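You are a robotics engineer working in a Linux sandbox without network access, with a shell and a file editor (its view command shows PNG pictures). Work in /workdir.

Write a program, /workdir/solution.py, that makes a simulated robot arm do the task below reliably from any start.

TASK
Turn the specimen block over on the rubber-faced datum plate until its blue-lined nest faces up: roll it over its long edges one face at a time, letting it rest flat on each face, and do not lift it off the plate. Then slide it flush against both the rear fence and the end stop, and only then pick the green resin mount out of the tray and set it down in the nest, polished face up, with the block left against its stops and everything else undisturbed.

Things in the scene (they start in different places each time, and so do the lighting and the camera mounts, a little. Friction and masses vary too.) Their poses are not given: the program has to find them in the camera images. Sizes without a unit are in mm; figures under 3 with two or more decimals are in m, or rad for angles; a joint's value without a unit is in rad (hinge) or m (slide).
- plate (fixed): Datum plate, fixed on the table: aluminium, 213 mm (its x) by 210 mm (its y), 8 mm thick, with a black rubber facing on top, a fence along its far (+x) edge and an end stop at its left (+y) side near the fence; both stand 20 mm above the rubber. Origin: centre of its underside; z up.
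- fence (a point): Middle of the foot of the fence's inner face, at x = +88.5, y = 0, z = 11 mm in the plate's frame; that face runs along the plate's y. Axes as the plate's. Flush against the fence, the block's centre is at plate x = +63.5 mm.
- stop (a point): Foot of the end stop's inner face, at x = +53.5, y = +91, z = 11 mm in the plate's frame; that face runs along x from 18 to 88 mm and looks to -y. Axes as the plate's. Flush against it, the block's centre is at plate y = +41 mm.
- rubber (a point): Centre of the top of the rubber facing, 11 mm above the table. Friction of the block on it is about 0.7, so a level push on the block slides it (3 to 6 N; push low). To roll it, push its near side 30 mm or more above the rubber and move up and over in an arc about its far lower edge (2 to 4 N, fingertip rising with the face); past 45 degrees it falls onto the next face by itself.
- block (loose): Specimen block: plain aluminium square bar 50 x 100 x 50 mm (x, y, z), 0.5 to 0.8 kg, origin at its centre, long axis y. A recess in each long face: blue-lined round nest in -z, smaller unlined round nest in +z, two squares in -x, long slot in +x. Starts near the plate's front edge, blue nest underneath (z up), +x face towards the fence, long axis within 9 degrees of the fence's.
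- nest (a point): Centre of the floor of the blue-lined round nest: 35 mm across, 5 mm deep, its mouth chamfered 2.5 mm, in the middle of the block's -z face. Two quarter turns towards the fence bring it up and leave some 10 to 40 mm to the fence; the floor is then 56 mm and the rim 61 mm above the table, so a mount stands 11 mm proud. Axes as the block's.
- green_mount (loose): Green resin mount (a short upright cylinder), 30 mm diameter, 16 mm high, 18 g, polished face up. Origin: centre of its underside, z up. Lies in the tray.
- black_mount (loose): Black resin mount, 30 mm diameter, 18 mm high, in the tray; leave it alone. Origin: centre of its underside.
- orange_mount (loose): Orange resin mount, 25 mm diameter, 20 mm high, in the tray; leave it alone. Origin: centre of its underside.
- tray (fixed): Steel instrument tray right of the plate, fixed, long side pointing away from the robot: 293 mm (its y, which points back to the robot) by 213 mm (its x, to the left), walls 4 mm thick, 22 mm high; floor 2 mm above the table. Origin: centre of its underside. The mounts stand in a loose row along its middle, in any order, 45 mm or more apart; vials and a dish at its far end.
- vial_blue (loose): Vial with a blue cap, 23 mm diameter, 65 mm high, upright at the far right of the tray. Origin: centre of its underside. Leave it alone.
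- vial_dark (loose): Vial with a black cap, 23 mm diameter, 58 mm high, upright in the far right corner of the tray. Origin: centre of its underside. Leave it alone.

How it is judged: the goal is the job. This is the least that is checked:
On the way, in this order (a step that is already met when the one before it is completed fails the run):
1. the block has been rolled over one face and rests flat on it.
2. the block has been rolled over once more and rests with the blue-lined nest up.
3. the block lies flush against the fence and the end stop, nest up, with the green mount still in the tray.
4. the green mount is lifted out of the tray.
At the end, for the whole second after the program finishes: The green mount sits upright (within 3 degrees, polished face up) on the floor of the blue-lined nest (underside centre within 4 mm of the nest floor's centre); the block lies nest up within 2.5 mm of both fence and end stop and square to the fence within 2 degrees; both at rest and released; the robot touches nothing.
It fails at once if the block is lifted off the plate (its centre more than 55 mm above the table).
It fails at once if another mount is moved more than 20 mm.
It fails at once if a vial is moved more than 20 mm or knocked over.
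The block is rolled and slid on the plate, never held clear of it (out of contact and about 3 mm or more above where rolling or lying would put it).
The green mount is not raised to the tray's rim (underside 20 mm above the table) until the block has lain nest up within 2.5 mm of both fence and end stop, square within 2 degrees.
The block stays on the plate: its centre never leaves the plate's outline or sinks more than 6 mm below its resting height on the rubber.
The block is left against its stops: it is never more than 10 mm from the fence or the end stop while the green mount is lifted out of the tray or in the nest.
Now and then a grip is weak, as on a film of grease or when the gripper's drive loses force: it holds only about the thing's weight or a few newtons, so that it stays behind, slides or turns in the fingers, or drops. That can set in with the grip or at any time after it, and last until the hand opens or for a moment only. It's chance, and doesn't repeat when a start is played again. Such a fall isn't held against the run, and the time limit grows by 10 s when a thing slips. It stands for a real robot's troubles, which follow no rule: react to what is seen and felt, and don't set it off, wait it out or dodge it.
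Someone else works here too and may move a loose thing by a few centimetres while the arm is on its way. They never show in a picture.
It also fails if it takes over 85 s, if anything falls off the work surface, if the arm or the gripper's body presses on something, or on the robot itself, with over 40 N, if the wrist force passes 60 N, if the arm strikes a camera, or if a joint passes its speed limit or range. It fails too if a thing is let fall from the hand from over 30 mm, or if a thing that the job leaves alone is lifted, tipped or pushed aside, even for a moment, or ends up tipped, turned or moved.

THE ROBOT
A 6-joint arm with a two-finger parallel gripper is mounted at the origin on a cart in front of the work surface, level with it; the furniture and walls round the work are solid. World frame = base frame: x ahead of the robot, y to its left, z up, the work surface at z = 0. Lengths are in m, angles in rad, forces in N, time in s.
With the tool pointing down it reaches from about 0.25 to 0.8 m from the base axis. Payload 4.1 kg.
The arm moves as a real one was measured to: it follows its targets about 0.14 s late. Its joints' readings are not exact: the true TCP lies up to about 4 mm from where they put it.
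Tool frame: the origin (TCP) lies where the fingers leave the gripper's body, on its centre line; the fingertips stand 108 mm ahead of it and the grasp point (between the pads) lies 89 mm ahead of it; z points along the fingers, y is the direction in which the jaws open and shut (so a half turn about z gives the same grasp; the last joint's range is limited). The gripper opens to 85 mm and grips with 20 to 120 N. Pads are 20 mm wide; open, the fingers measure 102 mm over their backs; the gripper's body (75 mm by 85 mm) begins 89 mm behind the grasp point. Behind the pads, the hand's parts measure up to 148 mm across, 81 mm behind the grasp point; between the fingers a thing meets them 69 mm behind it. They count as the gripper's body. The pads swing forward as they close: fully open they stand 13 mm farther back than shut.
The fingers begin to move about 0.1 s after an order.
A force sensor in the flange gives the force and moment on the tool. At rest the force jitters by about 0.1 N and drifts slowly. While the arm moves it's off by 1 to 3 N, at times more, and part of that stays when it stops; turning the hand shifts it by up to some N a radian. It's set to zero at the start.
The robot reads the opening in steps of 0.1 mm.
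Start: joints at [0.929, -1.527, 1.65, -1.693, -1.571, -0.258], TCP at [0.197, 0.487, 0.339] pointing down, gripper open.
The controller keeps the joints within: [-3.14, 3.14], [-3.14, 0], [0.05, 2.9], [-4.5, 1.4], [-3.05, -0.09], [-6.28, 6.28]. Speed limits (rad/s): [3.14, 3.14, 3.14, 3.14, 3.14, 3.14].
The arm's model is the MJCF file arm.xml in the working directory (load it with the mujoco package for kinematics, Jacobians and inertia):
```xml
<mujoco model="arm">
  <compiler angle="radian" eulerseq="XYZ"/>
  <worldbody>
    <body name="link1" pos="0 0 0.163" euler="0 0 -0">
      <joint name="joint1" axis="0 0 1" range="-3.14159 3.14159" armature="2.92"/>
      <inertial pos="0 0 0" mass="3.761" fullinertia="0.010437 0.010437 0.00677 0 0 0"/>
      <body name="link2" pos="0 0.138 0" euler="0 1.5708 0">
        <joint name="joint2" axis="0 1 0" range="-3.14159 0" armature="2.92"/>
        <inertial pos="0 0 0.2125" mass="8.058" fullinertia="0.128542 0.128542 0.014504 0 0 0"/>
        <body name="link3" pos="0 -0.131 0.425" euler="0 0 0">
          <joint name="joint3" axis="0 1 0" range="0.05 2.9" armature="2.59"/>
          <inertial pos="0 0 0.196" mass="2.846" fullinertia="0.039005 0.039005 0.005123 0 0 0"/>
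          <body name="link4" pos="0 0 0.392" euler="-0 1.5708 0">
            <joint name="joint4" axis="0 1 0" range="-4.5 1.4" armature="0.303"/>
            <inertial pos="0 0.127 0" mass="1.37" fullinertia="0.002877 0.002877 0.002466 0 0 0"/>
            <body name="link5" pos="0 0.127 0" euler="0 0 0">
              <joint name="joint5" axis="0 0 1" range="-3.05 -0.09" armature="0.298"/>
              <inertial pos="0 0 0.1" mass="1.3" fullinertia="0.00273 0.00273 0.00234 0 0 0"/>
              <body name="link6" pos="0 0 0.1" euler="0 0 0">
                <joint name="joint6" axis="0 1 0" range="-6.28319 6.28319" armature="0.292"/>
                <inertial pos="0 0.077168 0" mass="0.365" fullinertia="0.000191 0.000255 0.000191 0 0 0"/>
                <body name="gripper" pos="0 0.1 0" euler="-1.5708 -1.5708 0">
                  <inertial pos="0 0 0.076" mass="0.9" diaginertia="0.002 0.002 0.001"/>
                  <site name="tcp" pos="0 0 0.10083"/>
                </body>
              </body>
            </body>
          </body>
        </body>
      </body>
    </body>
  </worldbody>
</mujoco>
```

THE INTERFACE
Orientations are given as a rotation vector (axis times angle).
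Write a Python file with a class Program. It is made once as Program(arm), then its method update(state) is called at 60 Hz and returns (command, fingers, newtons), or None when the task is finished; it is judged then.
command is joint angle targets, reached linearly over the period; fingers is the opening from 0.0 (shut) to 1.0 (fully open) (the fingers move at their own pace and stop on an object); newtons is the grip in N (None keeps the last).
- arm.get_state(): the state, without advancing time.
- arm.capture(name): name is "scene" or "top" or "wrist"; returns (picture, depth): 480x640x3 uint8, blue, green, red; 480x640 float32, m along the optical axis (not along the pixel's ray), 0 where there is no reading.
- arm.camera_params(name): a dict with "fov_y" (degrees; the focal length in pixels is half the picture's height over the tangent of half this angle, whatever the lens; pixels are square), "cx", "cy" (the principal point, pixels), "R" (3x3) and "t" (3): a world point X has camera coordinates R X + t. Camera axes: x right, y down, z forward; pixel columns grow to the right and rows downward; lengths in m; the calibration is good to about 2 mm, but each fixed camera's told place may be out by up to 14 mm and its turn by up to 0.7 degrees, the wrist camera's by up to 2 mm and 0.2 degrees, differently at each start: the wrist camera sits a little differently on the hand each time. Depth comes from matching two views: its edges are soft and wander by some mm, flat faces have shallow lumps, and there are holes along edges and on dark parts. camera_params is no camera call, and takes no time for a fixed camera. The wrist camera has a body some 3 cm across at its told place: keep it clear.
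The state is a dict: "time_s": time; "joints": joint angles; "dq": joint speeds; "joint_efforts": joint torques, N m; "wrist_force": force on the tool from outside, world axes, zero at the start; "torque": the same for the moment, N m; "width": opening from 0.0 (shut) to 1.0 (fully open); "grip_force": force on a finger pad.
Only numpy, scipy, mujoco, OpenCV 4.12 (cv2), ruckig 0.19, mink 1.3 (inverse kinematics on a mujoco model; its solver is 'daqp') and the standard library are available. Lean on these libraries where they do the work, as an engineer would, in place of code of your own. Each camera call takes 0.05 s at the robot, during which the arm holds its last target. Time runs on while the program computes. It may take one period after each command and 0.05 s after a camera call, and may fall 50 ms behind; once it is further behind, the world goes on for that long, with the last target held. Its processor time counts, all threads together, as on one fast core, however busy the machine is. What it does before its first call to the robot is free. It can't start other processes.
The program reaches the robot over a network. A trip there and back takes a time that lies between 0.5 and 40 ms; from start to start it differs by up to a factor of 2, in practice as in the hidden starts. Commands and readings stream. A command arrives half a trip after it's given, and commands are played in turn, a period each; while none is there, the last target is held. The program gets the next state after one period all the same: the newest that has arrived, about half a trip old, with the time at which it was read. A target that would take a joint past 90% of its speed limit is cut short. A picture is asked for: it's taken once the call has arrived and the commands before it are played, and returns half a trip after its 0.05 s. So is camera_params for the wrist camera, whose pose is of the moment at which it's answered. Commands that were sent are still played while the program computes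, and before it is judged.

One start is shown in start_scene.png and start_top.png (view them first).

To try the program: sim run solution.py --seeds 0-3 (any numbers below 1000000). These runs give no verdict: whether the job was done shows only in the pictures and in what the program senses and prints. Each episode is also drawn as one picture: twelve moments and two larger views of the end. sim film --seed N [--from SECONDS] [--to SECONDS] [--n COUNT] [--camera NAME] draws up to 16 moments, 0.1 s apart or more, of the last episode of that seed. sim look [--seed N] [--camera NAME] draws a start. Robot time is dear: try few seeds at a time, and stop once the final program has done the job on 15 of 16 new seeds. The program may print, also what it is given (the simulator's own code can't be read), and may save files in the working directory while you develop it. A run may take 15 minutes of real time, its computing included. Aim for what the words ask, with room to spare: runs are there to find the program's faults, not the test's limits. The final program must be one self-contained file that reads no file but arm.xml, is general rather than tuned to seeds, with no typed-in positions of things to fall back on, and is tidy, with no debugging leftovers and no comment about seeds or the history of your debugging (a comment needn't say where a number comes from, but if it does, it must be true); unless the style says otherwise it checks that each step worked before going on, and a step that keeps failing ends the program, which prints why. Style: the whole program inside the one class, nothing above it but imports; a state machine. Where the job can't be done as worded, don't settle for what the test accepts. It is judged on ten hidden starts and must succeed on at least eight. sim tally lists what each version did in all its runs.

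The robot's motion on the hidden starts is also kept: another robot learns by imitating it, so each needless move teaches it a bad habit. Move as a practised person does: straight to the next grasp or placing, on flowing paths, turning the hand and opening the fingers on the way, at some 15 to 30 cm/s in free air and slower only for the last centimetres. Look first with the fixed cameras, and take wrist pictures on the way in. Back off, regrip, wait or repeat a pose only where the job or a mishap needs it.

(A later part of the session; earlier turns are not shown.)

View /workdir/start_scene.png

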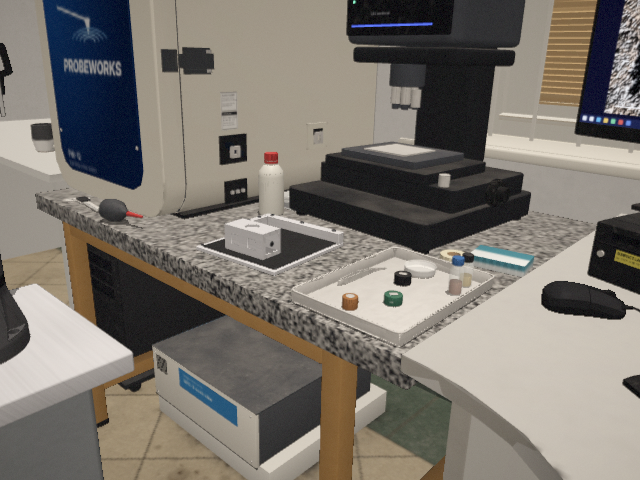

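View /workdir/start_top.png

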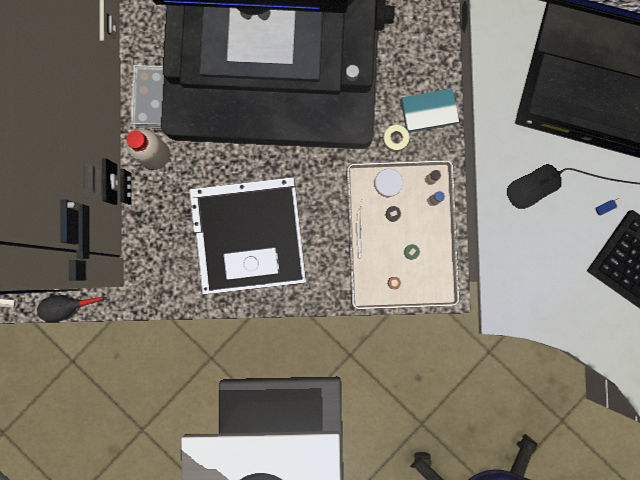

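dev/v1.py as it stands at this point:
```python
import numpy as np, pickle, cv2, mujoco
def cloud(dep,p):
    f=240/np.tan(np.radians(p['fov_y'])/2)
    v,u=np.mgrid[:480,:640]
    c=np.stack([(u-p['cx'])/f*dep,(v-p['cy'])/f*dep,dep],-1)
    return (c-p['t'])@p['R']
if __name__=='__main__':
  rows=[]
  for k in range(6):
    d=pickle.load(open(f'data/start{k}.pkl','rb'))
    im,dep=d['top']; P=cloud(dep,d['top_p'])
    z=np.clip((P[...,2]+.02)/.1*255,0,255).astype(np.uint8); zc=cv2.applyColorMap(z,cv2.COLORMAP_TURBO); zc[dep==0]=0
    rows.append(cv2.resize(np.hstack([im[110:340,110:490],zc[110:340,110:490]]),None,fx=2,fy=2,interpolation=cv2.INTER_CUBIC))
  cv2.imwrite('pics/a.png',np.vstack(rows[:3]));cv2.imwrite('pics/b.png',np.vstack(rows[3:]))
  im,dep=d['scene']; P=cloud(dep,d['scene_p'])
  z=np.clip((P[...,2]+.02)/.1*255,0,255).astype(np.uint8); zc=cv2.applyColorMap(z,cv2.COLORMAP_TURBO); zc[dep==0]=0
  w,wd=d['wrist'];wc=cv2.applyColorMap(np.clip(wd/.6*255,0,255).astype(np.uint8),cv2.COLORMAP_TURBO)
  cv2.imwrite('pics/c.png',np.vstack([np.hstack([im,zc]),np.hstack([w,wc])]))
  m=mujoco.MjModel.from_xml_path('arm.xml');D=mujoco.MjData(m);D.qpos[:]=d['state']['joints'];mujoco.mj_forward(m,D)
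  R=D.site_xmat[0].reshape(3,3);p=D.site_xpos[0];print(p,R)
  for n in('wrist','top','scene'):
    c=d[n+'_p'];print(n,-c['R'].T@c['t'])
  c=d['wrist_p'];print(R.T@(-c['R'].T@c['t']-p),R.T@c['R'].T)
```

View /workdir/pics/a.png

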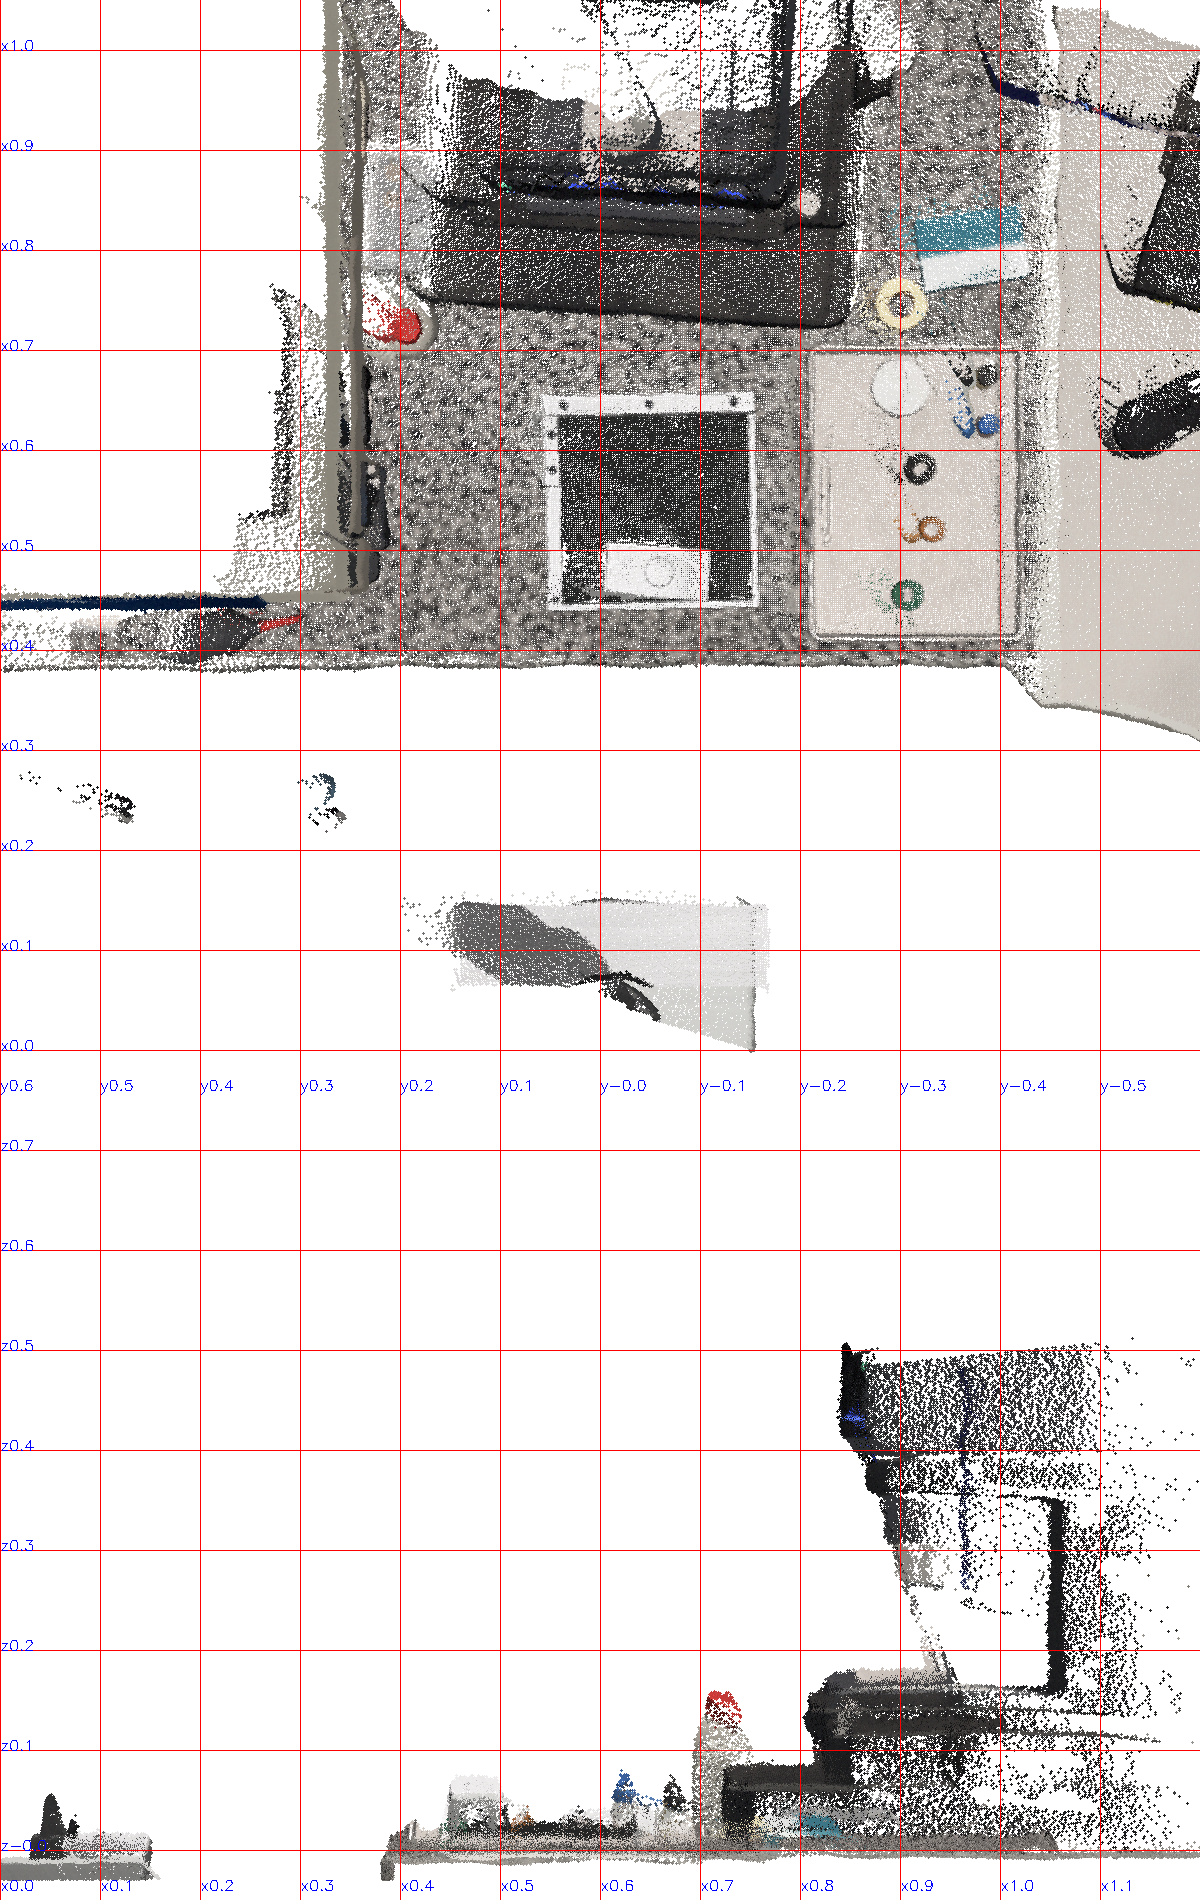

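```bash
cd /workdir; cat > dev/survey.py <<'E'
import numpy as np, pickle, mujoco, mink, ruckig, cv2, time
class Program:
    def __init__(s, arm):
        s.arm=arm
        s.m=mujoco.MjModel.from_xml_path('arm.xml'); s.cfg=mink.Configuration(s.m)
        s.task=mink.FrameTask('tcp','site',1.,1.)
        s.st=arm.get_state(); s.cfg.update(s.st['joints'])
        T=s.cfg.get_transform_frame_to_world('tcp','site'); R=T.rotation().as_matrix()
        s.p=np.r_[T.translation()-[0,0,.108],np.arctan2(R[1,0],R[0,0])]
        s.otg=ruckig.Ruckig(4,1/60); s.i=ruckig.InputParameter(4); s.o=ruckig.OutputParameter(4)
        s.i.current_position=s.p; s.f=1.; s.log=[]; s.pics=[]; s.g=s.run()
    def cmd(s):
        c,n=np.cos(s.p[3]),np.sin(s.p[3])
        s.task.set_target(mink.SE3.from_rotation_and_translation(mink.SO3.from_matrix(np.array([[c,n,0],[n,-c,0],[0,0,-1.]])),s.p[:3]+[0,0,.108]))
        for _ in range(2): s.cfg.integrate_inplace(mink.solve_ik(s.cfg,[s.task],1.,'daqp',damping=1e-8),1.)
        return s.cfg.q.copy(),s.f,40.
    def move(s,g,v=.25,blend=0):
        s.i.target_position=g; s.i.max_velocity=[v,v,v,1.2]; s.i.max_acceleration=[.8,.8,.8,4]; s.i.max_jerk=[6,6,6,30]
        s.i.synchronization=ruckig.Synchronization.Phase
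        while True:
            r=s.otg.update(s.i,s.o); s.o.pass_to_input(s.i); s.p=np.array(s.o.new_position); yield
            if r==ruckig.Result.Finished or np.linalg.norm(s.p[:3]-g[:3])<blend: return
    def wait(s,t):
        for _ in range(int(t*60)): yield
    def shot(s,tag):
        a=s.arm.get_state(); im=s.arm.capture('wrist'); b=s.arm.get_state(); p=s.arm.camera_params('wrist'); c=s.arm.get_state()
        s.pics.append(dict(tag=tag,im=im,a=a,b=b,c=c,p=p)); print(tag,a['time_s'],b['time_s'],c['time_s'])
    def run(s):
        top=s.arm.capture('top'); tp=s.arm.camera_params('top')
        yield from s.move(np.array([.30,.12,.2,.2]),blend=.1)
        yield from s.move(np.array([.44,-.02,.14,0]),blend=.08); s.shot('mov')
        yield from s.move(np.array([.44,-.02,.14,0]),blend=.02); s.shot('mov2')
        yield from s.move(np.array([.44,-.02,.14,0])); s.shot('mov3'); yield from s.wait(.5); s.shot('look')
        s.f=.75
        yield from s.move(np.array([.44,-.02,.08,0])); yield from s.wait(.5); s.shot('low')
        s.f=0
        yield from s.move(np.array([.60,-.05,.10,0]),blend=.06); s.shot('movx')
        yield from s.move(np.array([.60,-.05,.10,0])); yield from s.wait(.5); s.shot('corner')
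        top2=s.arm.capture('top'); s.f=.55
        yield from s.move(np.array([.52,-.32,.12,0]),blend=.2); s.shot('movy')
        yield from s.move(np.array([.52,-.32,.12,0])); yield from s.wait(.5); s.shot('tray')
        top3=s.arm.capture('top')
        pickle.dump(dict(log=s.log,pics=s.pics,top=top,tp=tp,top2=top2,top3=top3),open('/workdir/data/survey.pkl','wb'))
    def update(s,st):
        s.st=st
        try: next(s.g)
        except StopIteration: return None
        t=time.process_time(); c=s.cmd(); s.log.append((st,s.p.copy(),c[0],time.process_time()-t)); return c
E
sim run dev/survey.py --seeds 0
cat > dev/v3.py <<'E'
import numpy as np, pickle, cv2
from v1 import cloud
d=pickle.load(open('data/survey.pkl','rb'))
rows=[]
for p in d['pics']:
    if p['tag'] in('look','low','corner','tray'):
        im,dep=p['im'];P=cloud(dep,p['p']);z=np.clip((P[...,2]+.01)/.08*255,0,255).astype(np.uint8); zc=cv2.applyColorMap(z,cv2.COLORMAP_TURBO); zc[dep==0]=0
        rows.append(np.vstack([im,zc]))
cv2.imwrite('pics/a.png',np.vstack([np.hstack(rows[:3]),np.hstack([rows[3],np.vstack([d['top2'][0],d['top3'][0]]),np.vstack([d['pics'][0]['im'][0],d['pics'][7]['im'][0]])])]))
d=pickle.load(open('data/start3.pkl','rb'))
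for n in('top','scene'):
    P=cloud(d[n][1],d[n+'_p']);m=(d[n][1]>0)&(abs(P[...,0]-.25)<.05)&(abs(P[...,1]-.28)<.05)&(P[...,2]>-.03);print(n,m.sum(),P[m].mean(0) if m.any() else 0,np.argwhere(m)[:3])
E
python dev/v3.py; python -c "import matplotlib; print(1)"
```

View /workdir/pics/a.png

```text
seed 0: ran (10.04 s)
  peaks (forces smoothed over 0.04 s; joint_speed as a share of its limit): {'wrist_N': 2.36, 'joint_speed': 0.27}
  printed:
    mov 2.0917 2.1583 2.175
    mov2 2.375 2.4417 2.45
    mov3 2.7 2.7667 2.7833
    look 3.2833 3.35 3.3667
    low 4.5667 4.6333 4.6417
    movx 5.275 5.3417 5.3583
    corner 6.325 6.3917 6.4083
    movy 7.025 7.0917 7.1083
    tray 8.5917 8.6583 8.6667
seed 0 drawn, picture: /workdir/pics/film_7_0.png
1 run
top 217 [0.25243087 0.26842486 0.53915049] [[435   0]
 [435   1]
 [436   0]]
scene 0 0 []
Traceback (most recent call last):
  File "<string>", line 1, in <module>
    import matplotlib; print(1)
    ^^^^^^^^^^^^^^^^^
ModuleNotFoundError: No module named 'matplotlib'
```

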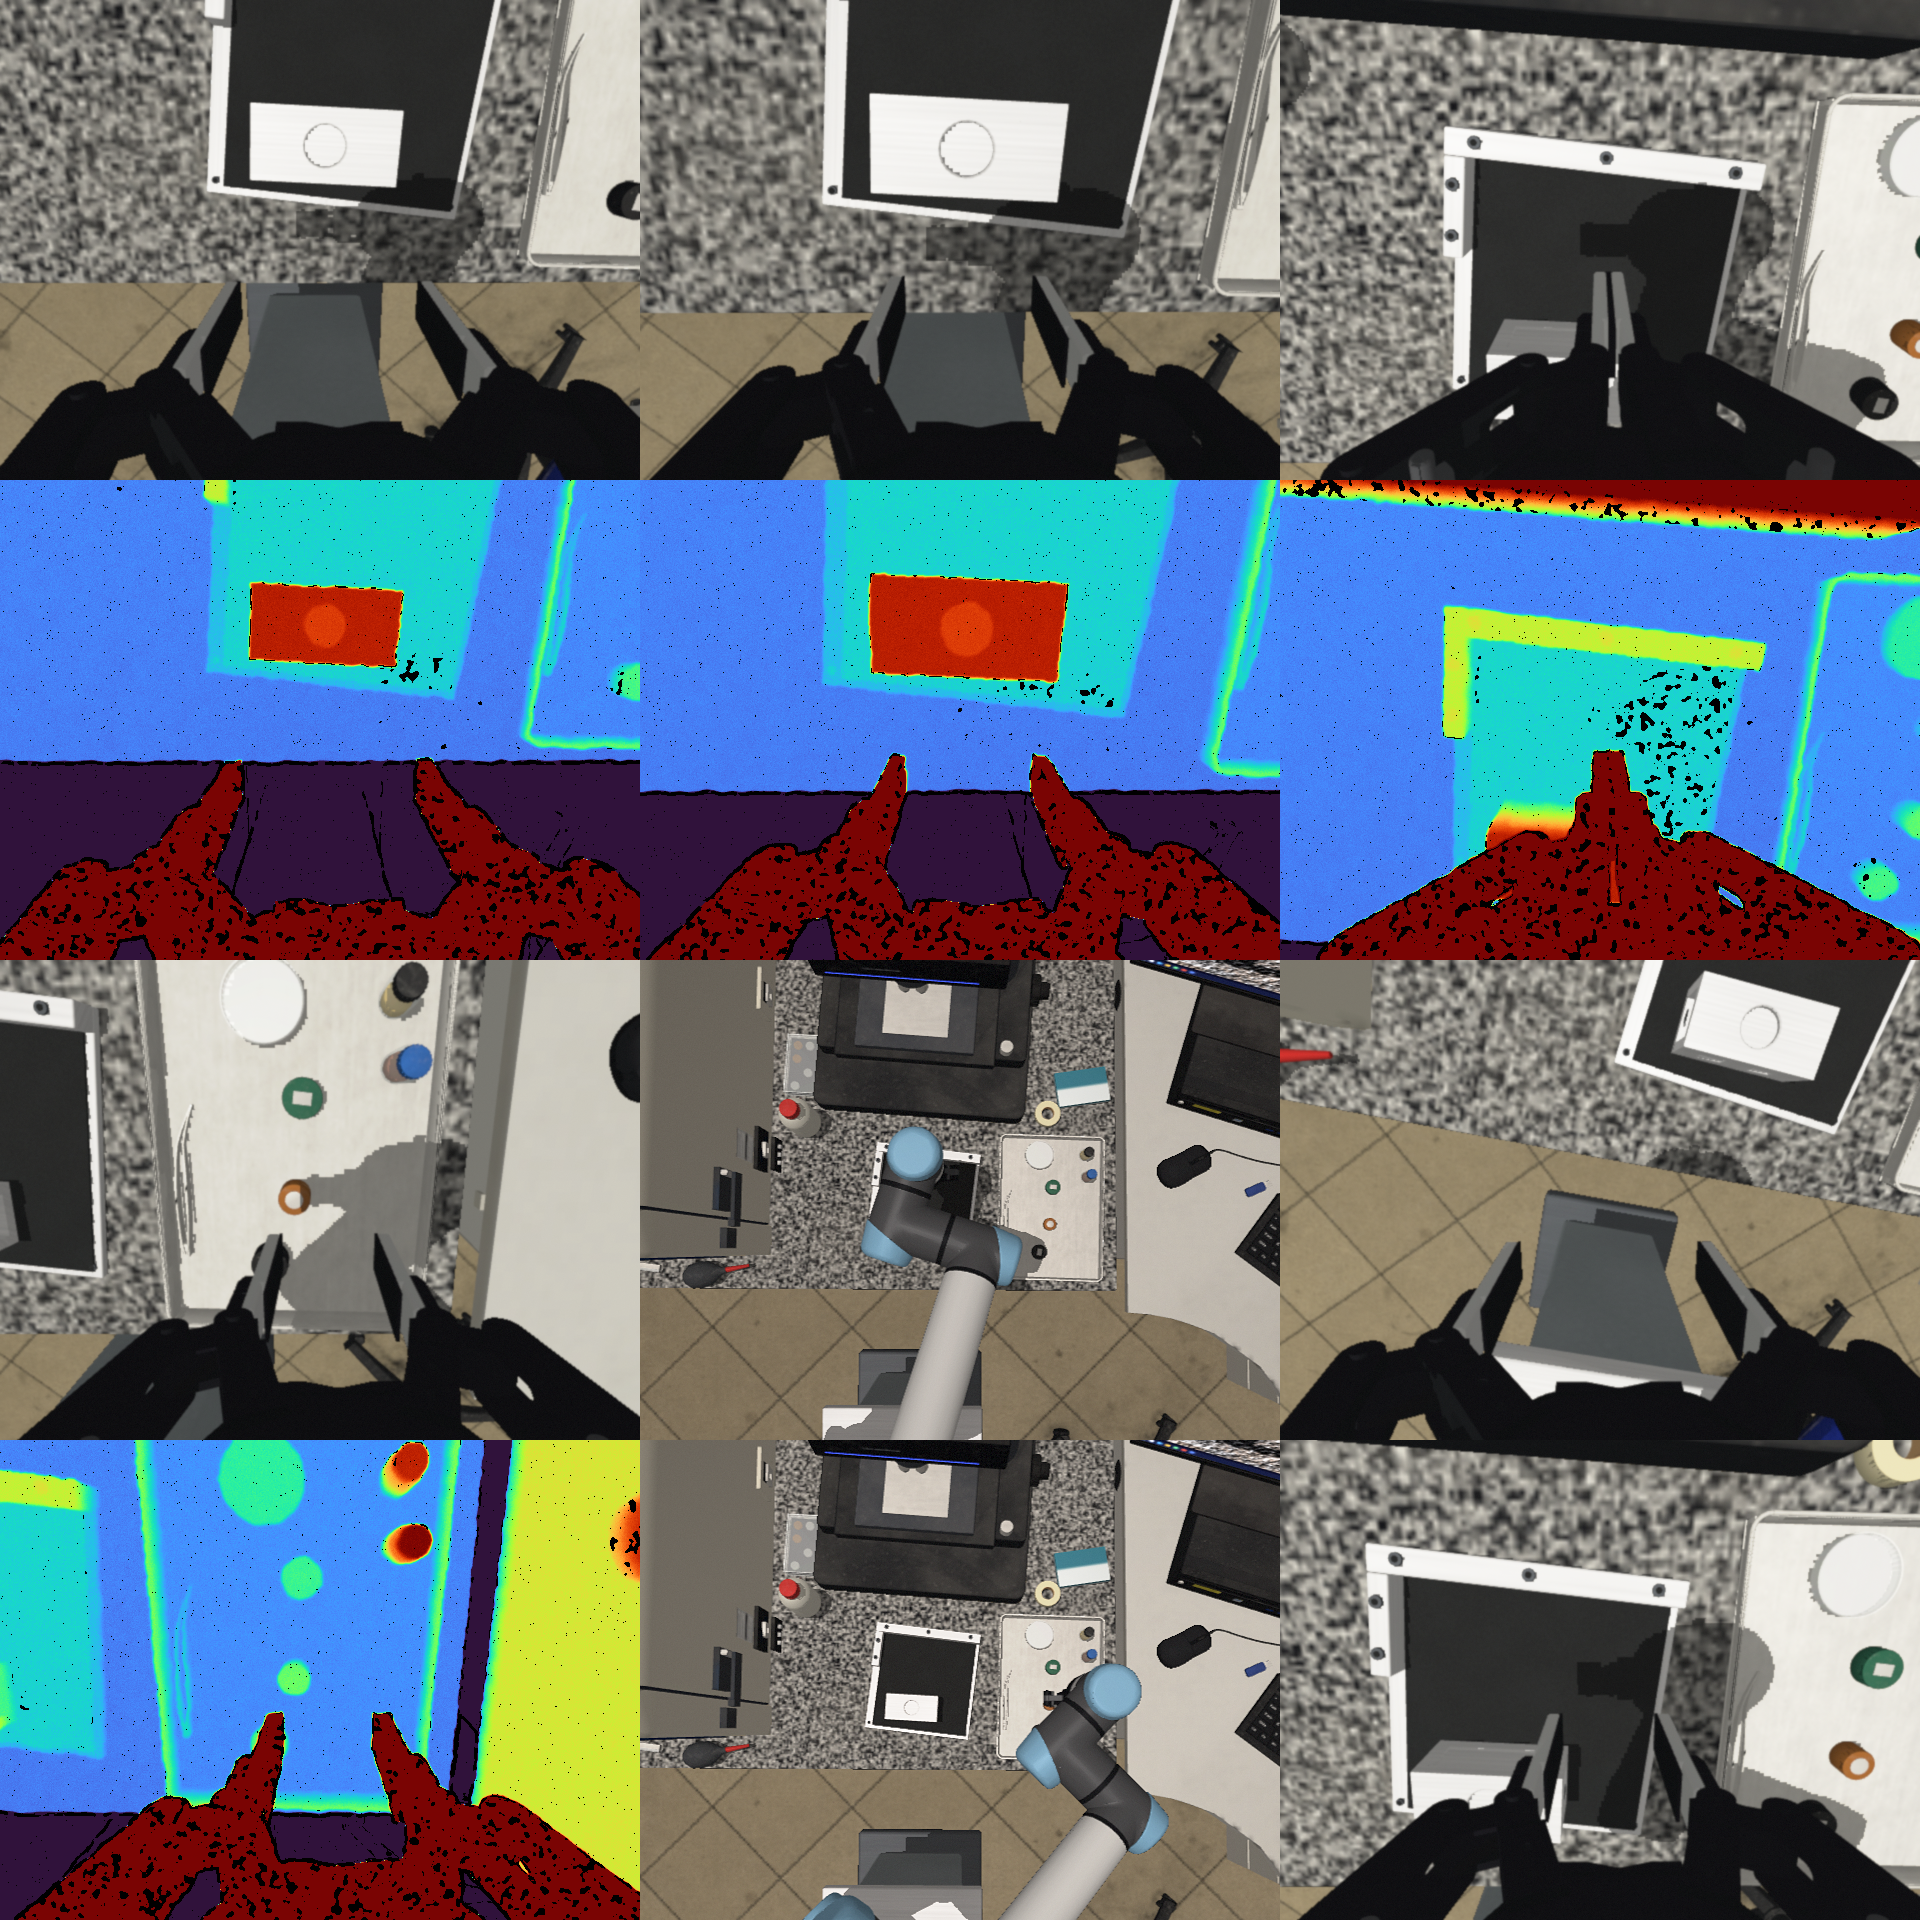

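```bash
cd /workdir; cat > dev/plot.py <<'E'
import numpy as np, cv2
def plot(panels,fn,W=1500,H=220):
    out=[]
    cols=[(0,0,220),(0,160,0),(220,0,0),(0,0,0),(200,0,200),(0,160,220)]
    t0=min(t.min() for _,t,_ in panels);t1=max(t.max() for _,t,_ in panels)
    for name,t,Y in panels:
        Y=np.asarray(Y,float).reshape(len(t),-1);A=np.full((H,W,3),255,np.uint8);lo,hi=Y.min(),Y.max()+1e-9
        X=lambda t:60+(t-t0)/(t1-t0)*(W-70)
        for v in np.linspace(lo,hi,6):
            y=int(H-15-(v-lo)/(hi-lo)*(H-30));cv2.line(A,(60,y),(W,y),(220,220,220));cv2.putText(A,f'{v:.3g}',(0,y+4),0,.4,(0,0,0))
        for s in np.arange(np.ceil(t0),t1,1 if t1-t0>4 else .25):
            cv2.line(A,(int(X(s)),0),(int(X(s)),H),(220,220,220));cv2.putText(A,f'{s:g}',(int(X(s)),H-2),0,.4,(0,0,0))
        for k in range(Y.shape[1]):
            cv2.polylines(A,[np.c_[X(t),H-15-(Y[:,k]-lo)/(hi-lo)*(H-30)].astype(np.int32)],False,cols[k%6],1,cv2.LINE_AA)
        cv2.putText(A,name,(70,14),0,.5,(0,0,0));out.append(A)
    cv2.imwrite(fn,np.vstack(out))
E
cat > dev/v4.py <<'E'
import numpy as np, pickle, cv2, mujoco
from v1 import cloud
from plot import plot
d=pickle.load(open('data/survey.pkl','rb'))
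m=mujoco.MjModel.from_xml_path('arm.xml');D=mujoco.MjData(m)
def fk(q):
    D.qpos[:]=q;mujoco.mj_kinematics(m,D);return D.site_xpos[0]-[0,0,.108]
L=d['log'];t=np.array([l[0]['time_s'] for l in L]);p=np.array([fk(l[0]['joints']) for l in L]);c=np.array([l[1][:3] for l in L])
print('cpu',np.mean([l[3] for l in L]))
J=np.zeros((3,6));V=[]
for l in L:
    fk(l[0]['joints']);mujoco.mj_comPos(m,D);mujoco.mj_jacSite(m,D,J,None,0);V.append(J@l[0]['dq'])
plot([('v cmd',t,np.gradient(c,axis=0)*60),('v',t,V),('err',t,(c-p)*1e3),('F',t,[l[0]['wrist_force'] for l in L]),('w',t,[l[0]['width'] for l in L]),('g',t,[l[0]['grip_force'] for l in L])],'pics/b.png')
rows=[]
for P in d['pics']:
    im,dep=P['im'];C=cloud(dep,P['p']);z=C[...,2]
    f=lambda lo,hi:np.median(z[(z>lo)&(z<hi)&(dep>0)])*1e3
    print(P['tag'],f(-.005,.005),f(.007,.016),f(.05,.07),(fk(P['b']['joints'])-fk(P['a']['joints']))*1e3)
    if P['tag'] in('look','corner'):
        c=P['p'];F=240/np.tan(np.radians(c['fov_y'])/2)
        gx,gy=np.mgrid[.68:.42:-.0003,.08:-.18:-.0003];X=np.stack([gx,gy,gx*0+.011],-1)@c['R'].T+c['t']
        rows.append(cv2.remap(im,(X[...,0]/X[...,2]*F+c['cx']).astype('f4'),(X[...,1]/X[...,2]*F+c['cy']).astype('f4'),cv2.INTER_LINEAR))
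cv2.imwrite('pics/a.png',np.hstack(rows))
E
python dev/v4.py
```

View /workdir/pics/a.png

View /workdir/pics/b.png

```text
cpu 0.0027814840639658715
mov -1.9188807037685647 9.077110401409836 58.8264026841483 [ 12.34825608 -16.50939376  -4.50765726]
mov2 -0.976352358540199 9.898973722173706 59.67257563502759 [ 10.72747459 -12.47195365  -4.08186233]
mov3 1.2240096626873262 11.98905259039282 61.802827038739586 [ 2.20186209 -2.30121442 -1.86120512]
look 2.7746974355880036 13.564422228386407 63.38750183859273 [-8.36666451e-04 -2.26006559e-03 -1.43951517e-09]
low 2.5509261637857414 13.466814695136511 63.37294623586312 [-8.36666451e-04 -2.26006559e-03 -1.43948742e-09]
movx 4.254774867432069 15.116134759316479 65.13909307001572 [16.27459384 -3.0716881   2.02846642]
corner 3.1958945963995893 13.604736891724647 60.546321347081665 [ 0.00411756 -0.00130801  0.00549863]
movy 4.074128389004382 14.591212285484962 63.28943804894685 [ -4.60033579 -15.75025171   1.17078156]
tray 3.80786585111043 13.341735880276328 61.60485402999148 [-4.25249503e-05  3.40793083e-03 -1.20000628e-03]
```

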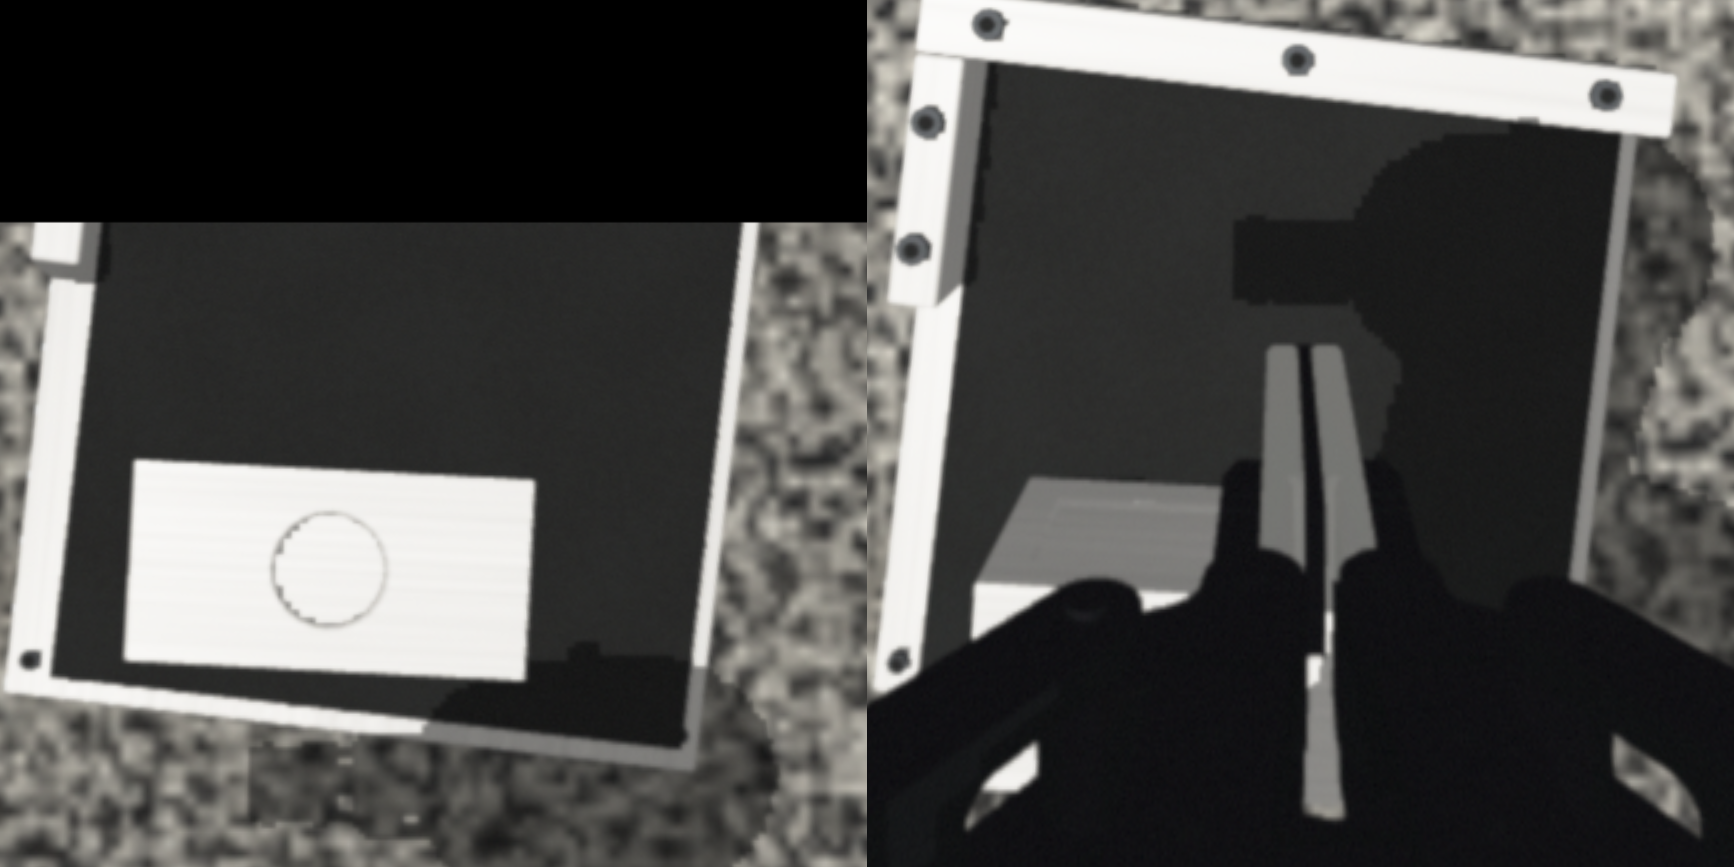

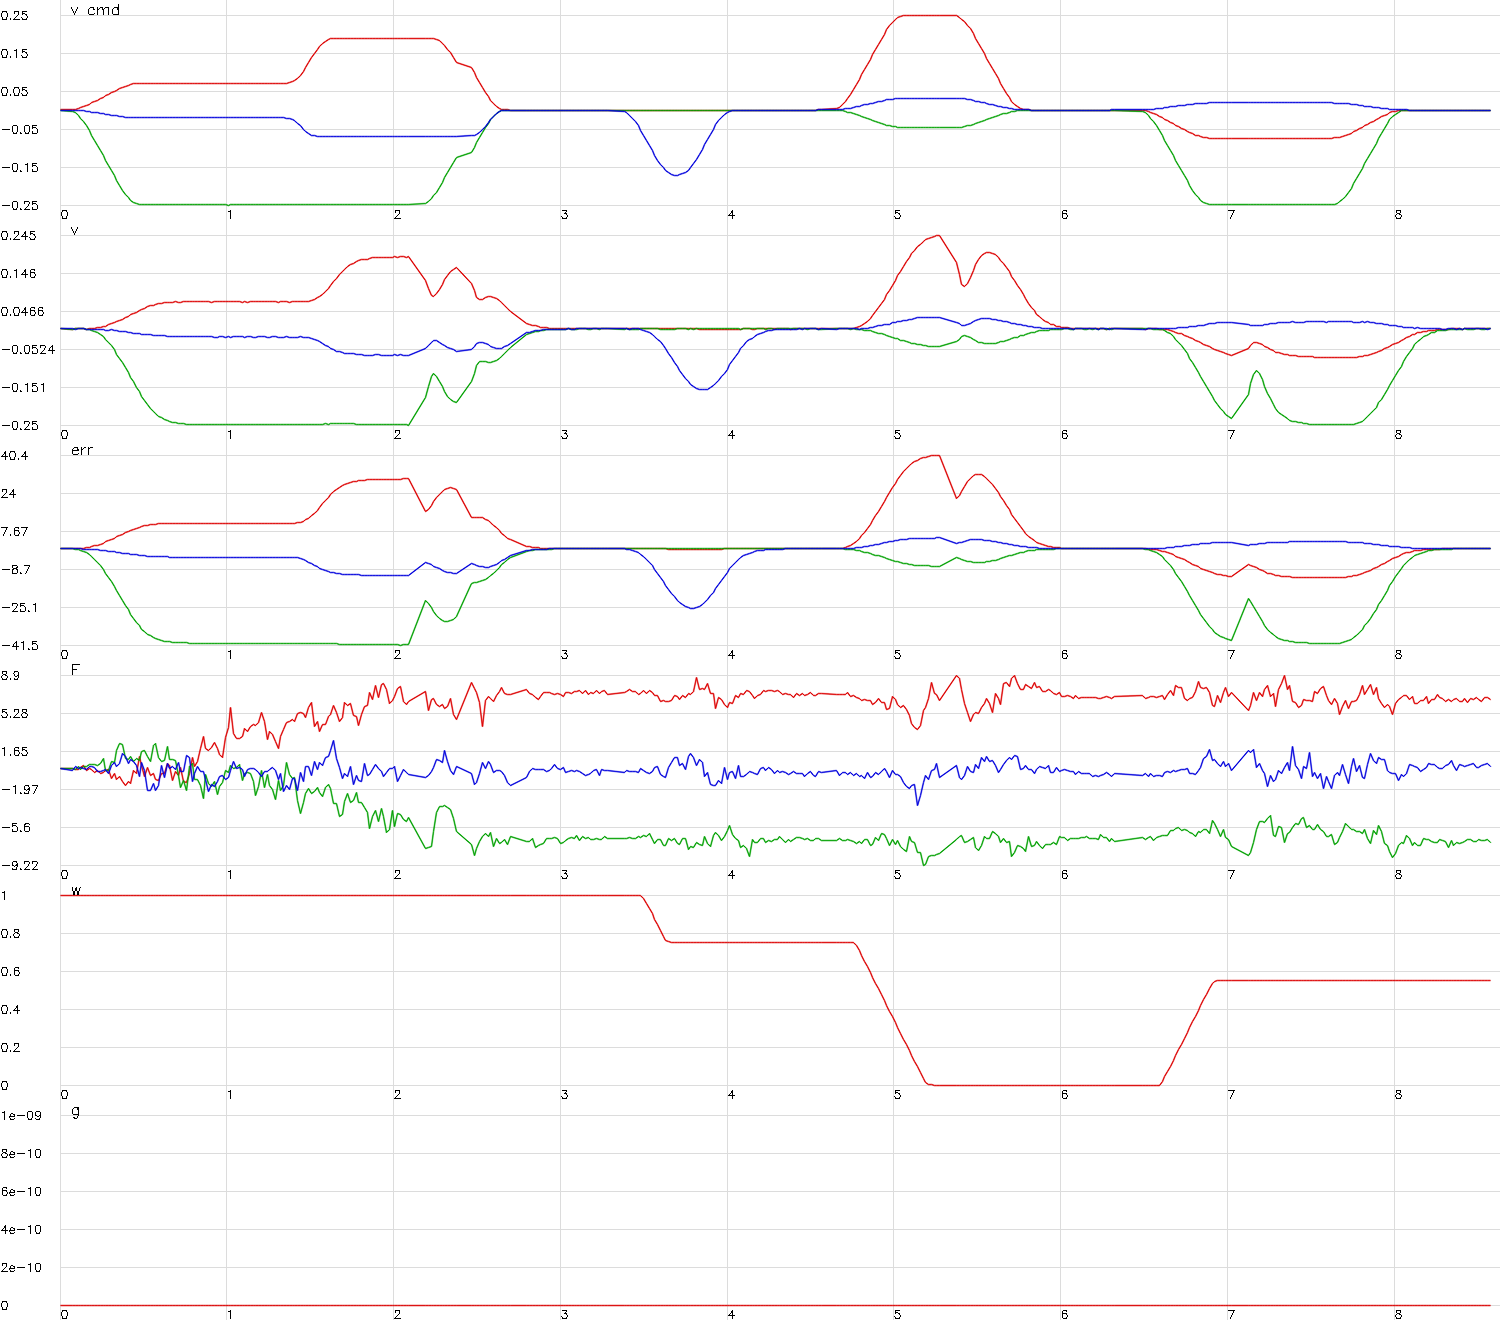

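```bash
cd /workdir; cat > dev/v5.py <<'E'
import numpy as np, pickle, cv2, mujoco
from v1 import cloud
d=pickle.load(open('data/survey.pkl','rb'))
m=mujoco.MjModel.from_xml_path('arm.xml');D=mujoco.MjData(m)
out=[]
for P in d['pics']:
    if P['tag'] not in('look','low','corner','tray'):continue
    D.qpos[:]=P['b']['joints'];mujoco.mj_kinematics(m,D)
    im,dep=P['im'];T=(cloud(dep,P['p'])-D.site_xpos[0])@D.site_xmat[0].reshape(3,3)
    T=T[(dep>0)&(T[...,2]<.12)]*1e3
    A=np.full((560,900,3),255,np.uint8)
    for p in T[::2]:
        cv2.circle(A,(int(350+p[1]*4),int(40+p[2]*4)),0,(0,0,0));cv2.circle(A,(int(740+p[0]*4),int(40+p[2]*4)),0,(0,0,0))
    for k in range(-80,90,10):cv2.line(A,(350+k*4,0),(350+k*4,560),(255,180,180) if k else (0,0,255))
    for k in range(-10,40,10):cv2.line(A,(740+k*4,0),(740+k*4,560),(180,255,180) if k else (0,0,255))
    for k in range(0,120,10):cv2.line(A,(0,40+(108-k)*4),(900,40+(108-k)*4),(255,180,180) if k else (0,0,255))
    out.append(A)
s=pickle.load(open('data/start3.pkl','rb'))['scene'][0]
z=np.hstack([cv2.resize(s[200:280,200:320],(900,600),interpolation=cv2.INTER_CUBIC),cv2.resize(d['pics'][0]['im'][0][0:140,360:570],(900,600),interpolation=cv2.INTER_CUBIC)])
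cv2.imwrite('pics/a.png',np.vstack([np.hstack(out[:2]),np.hstack(out[2:]),z]))
E
python dev/v5.py
```

View /workdir/pics/a.png

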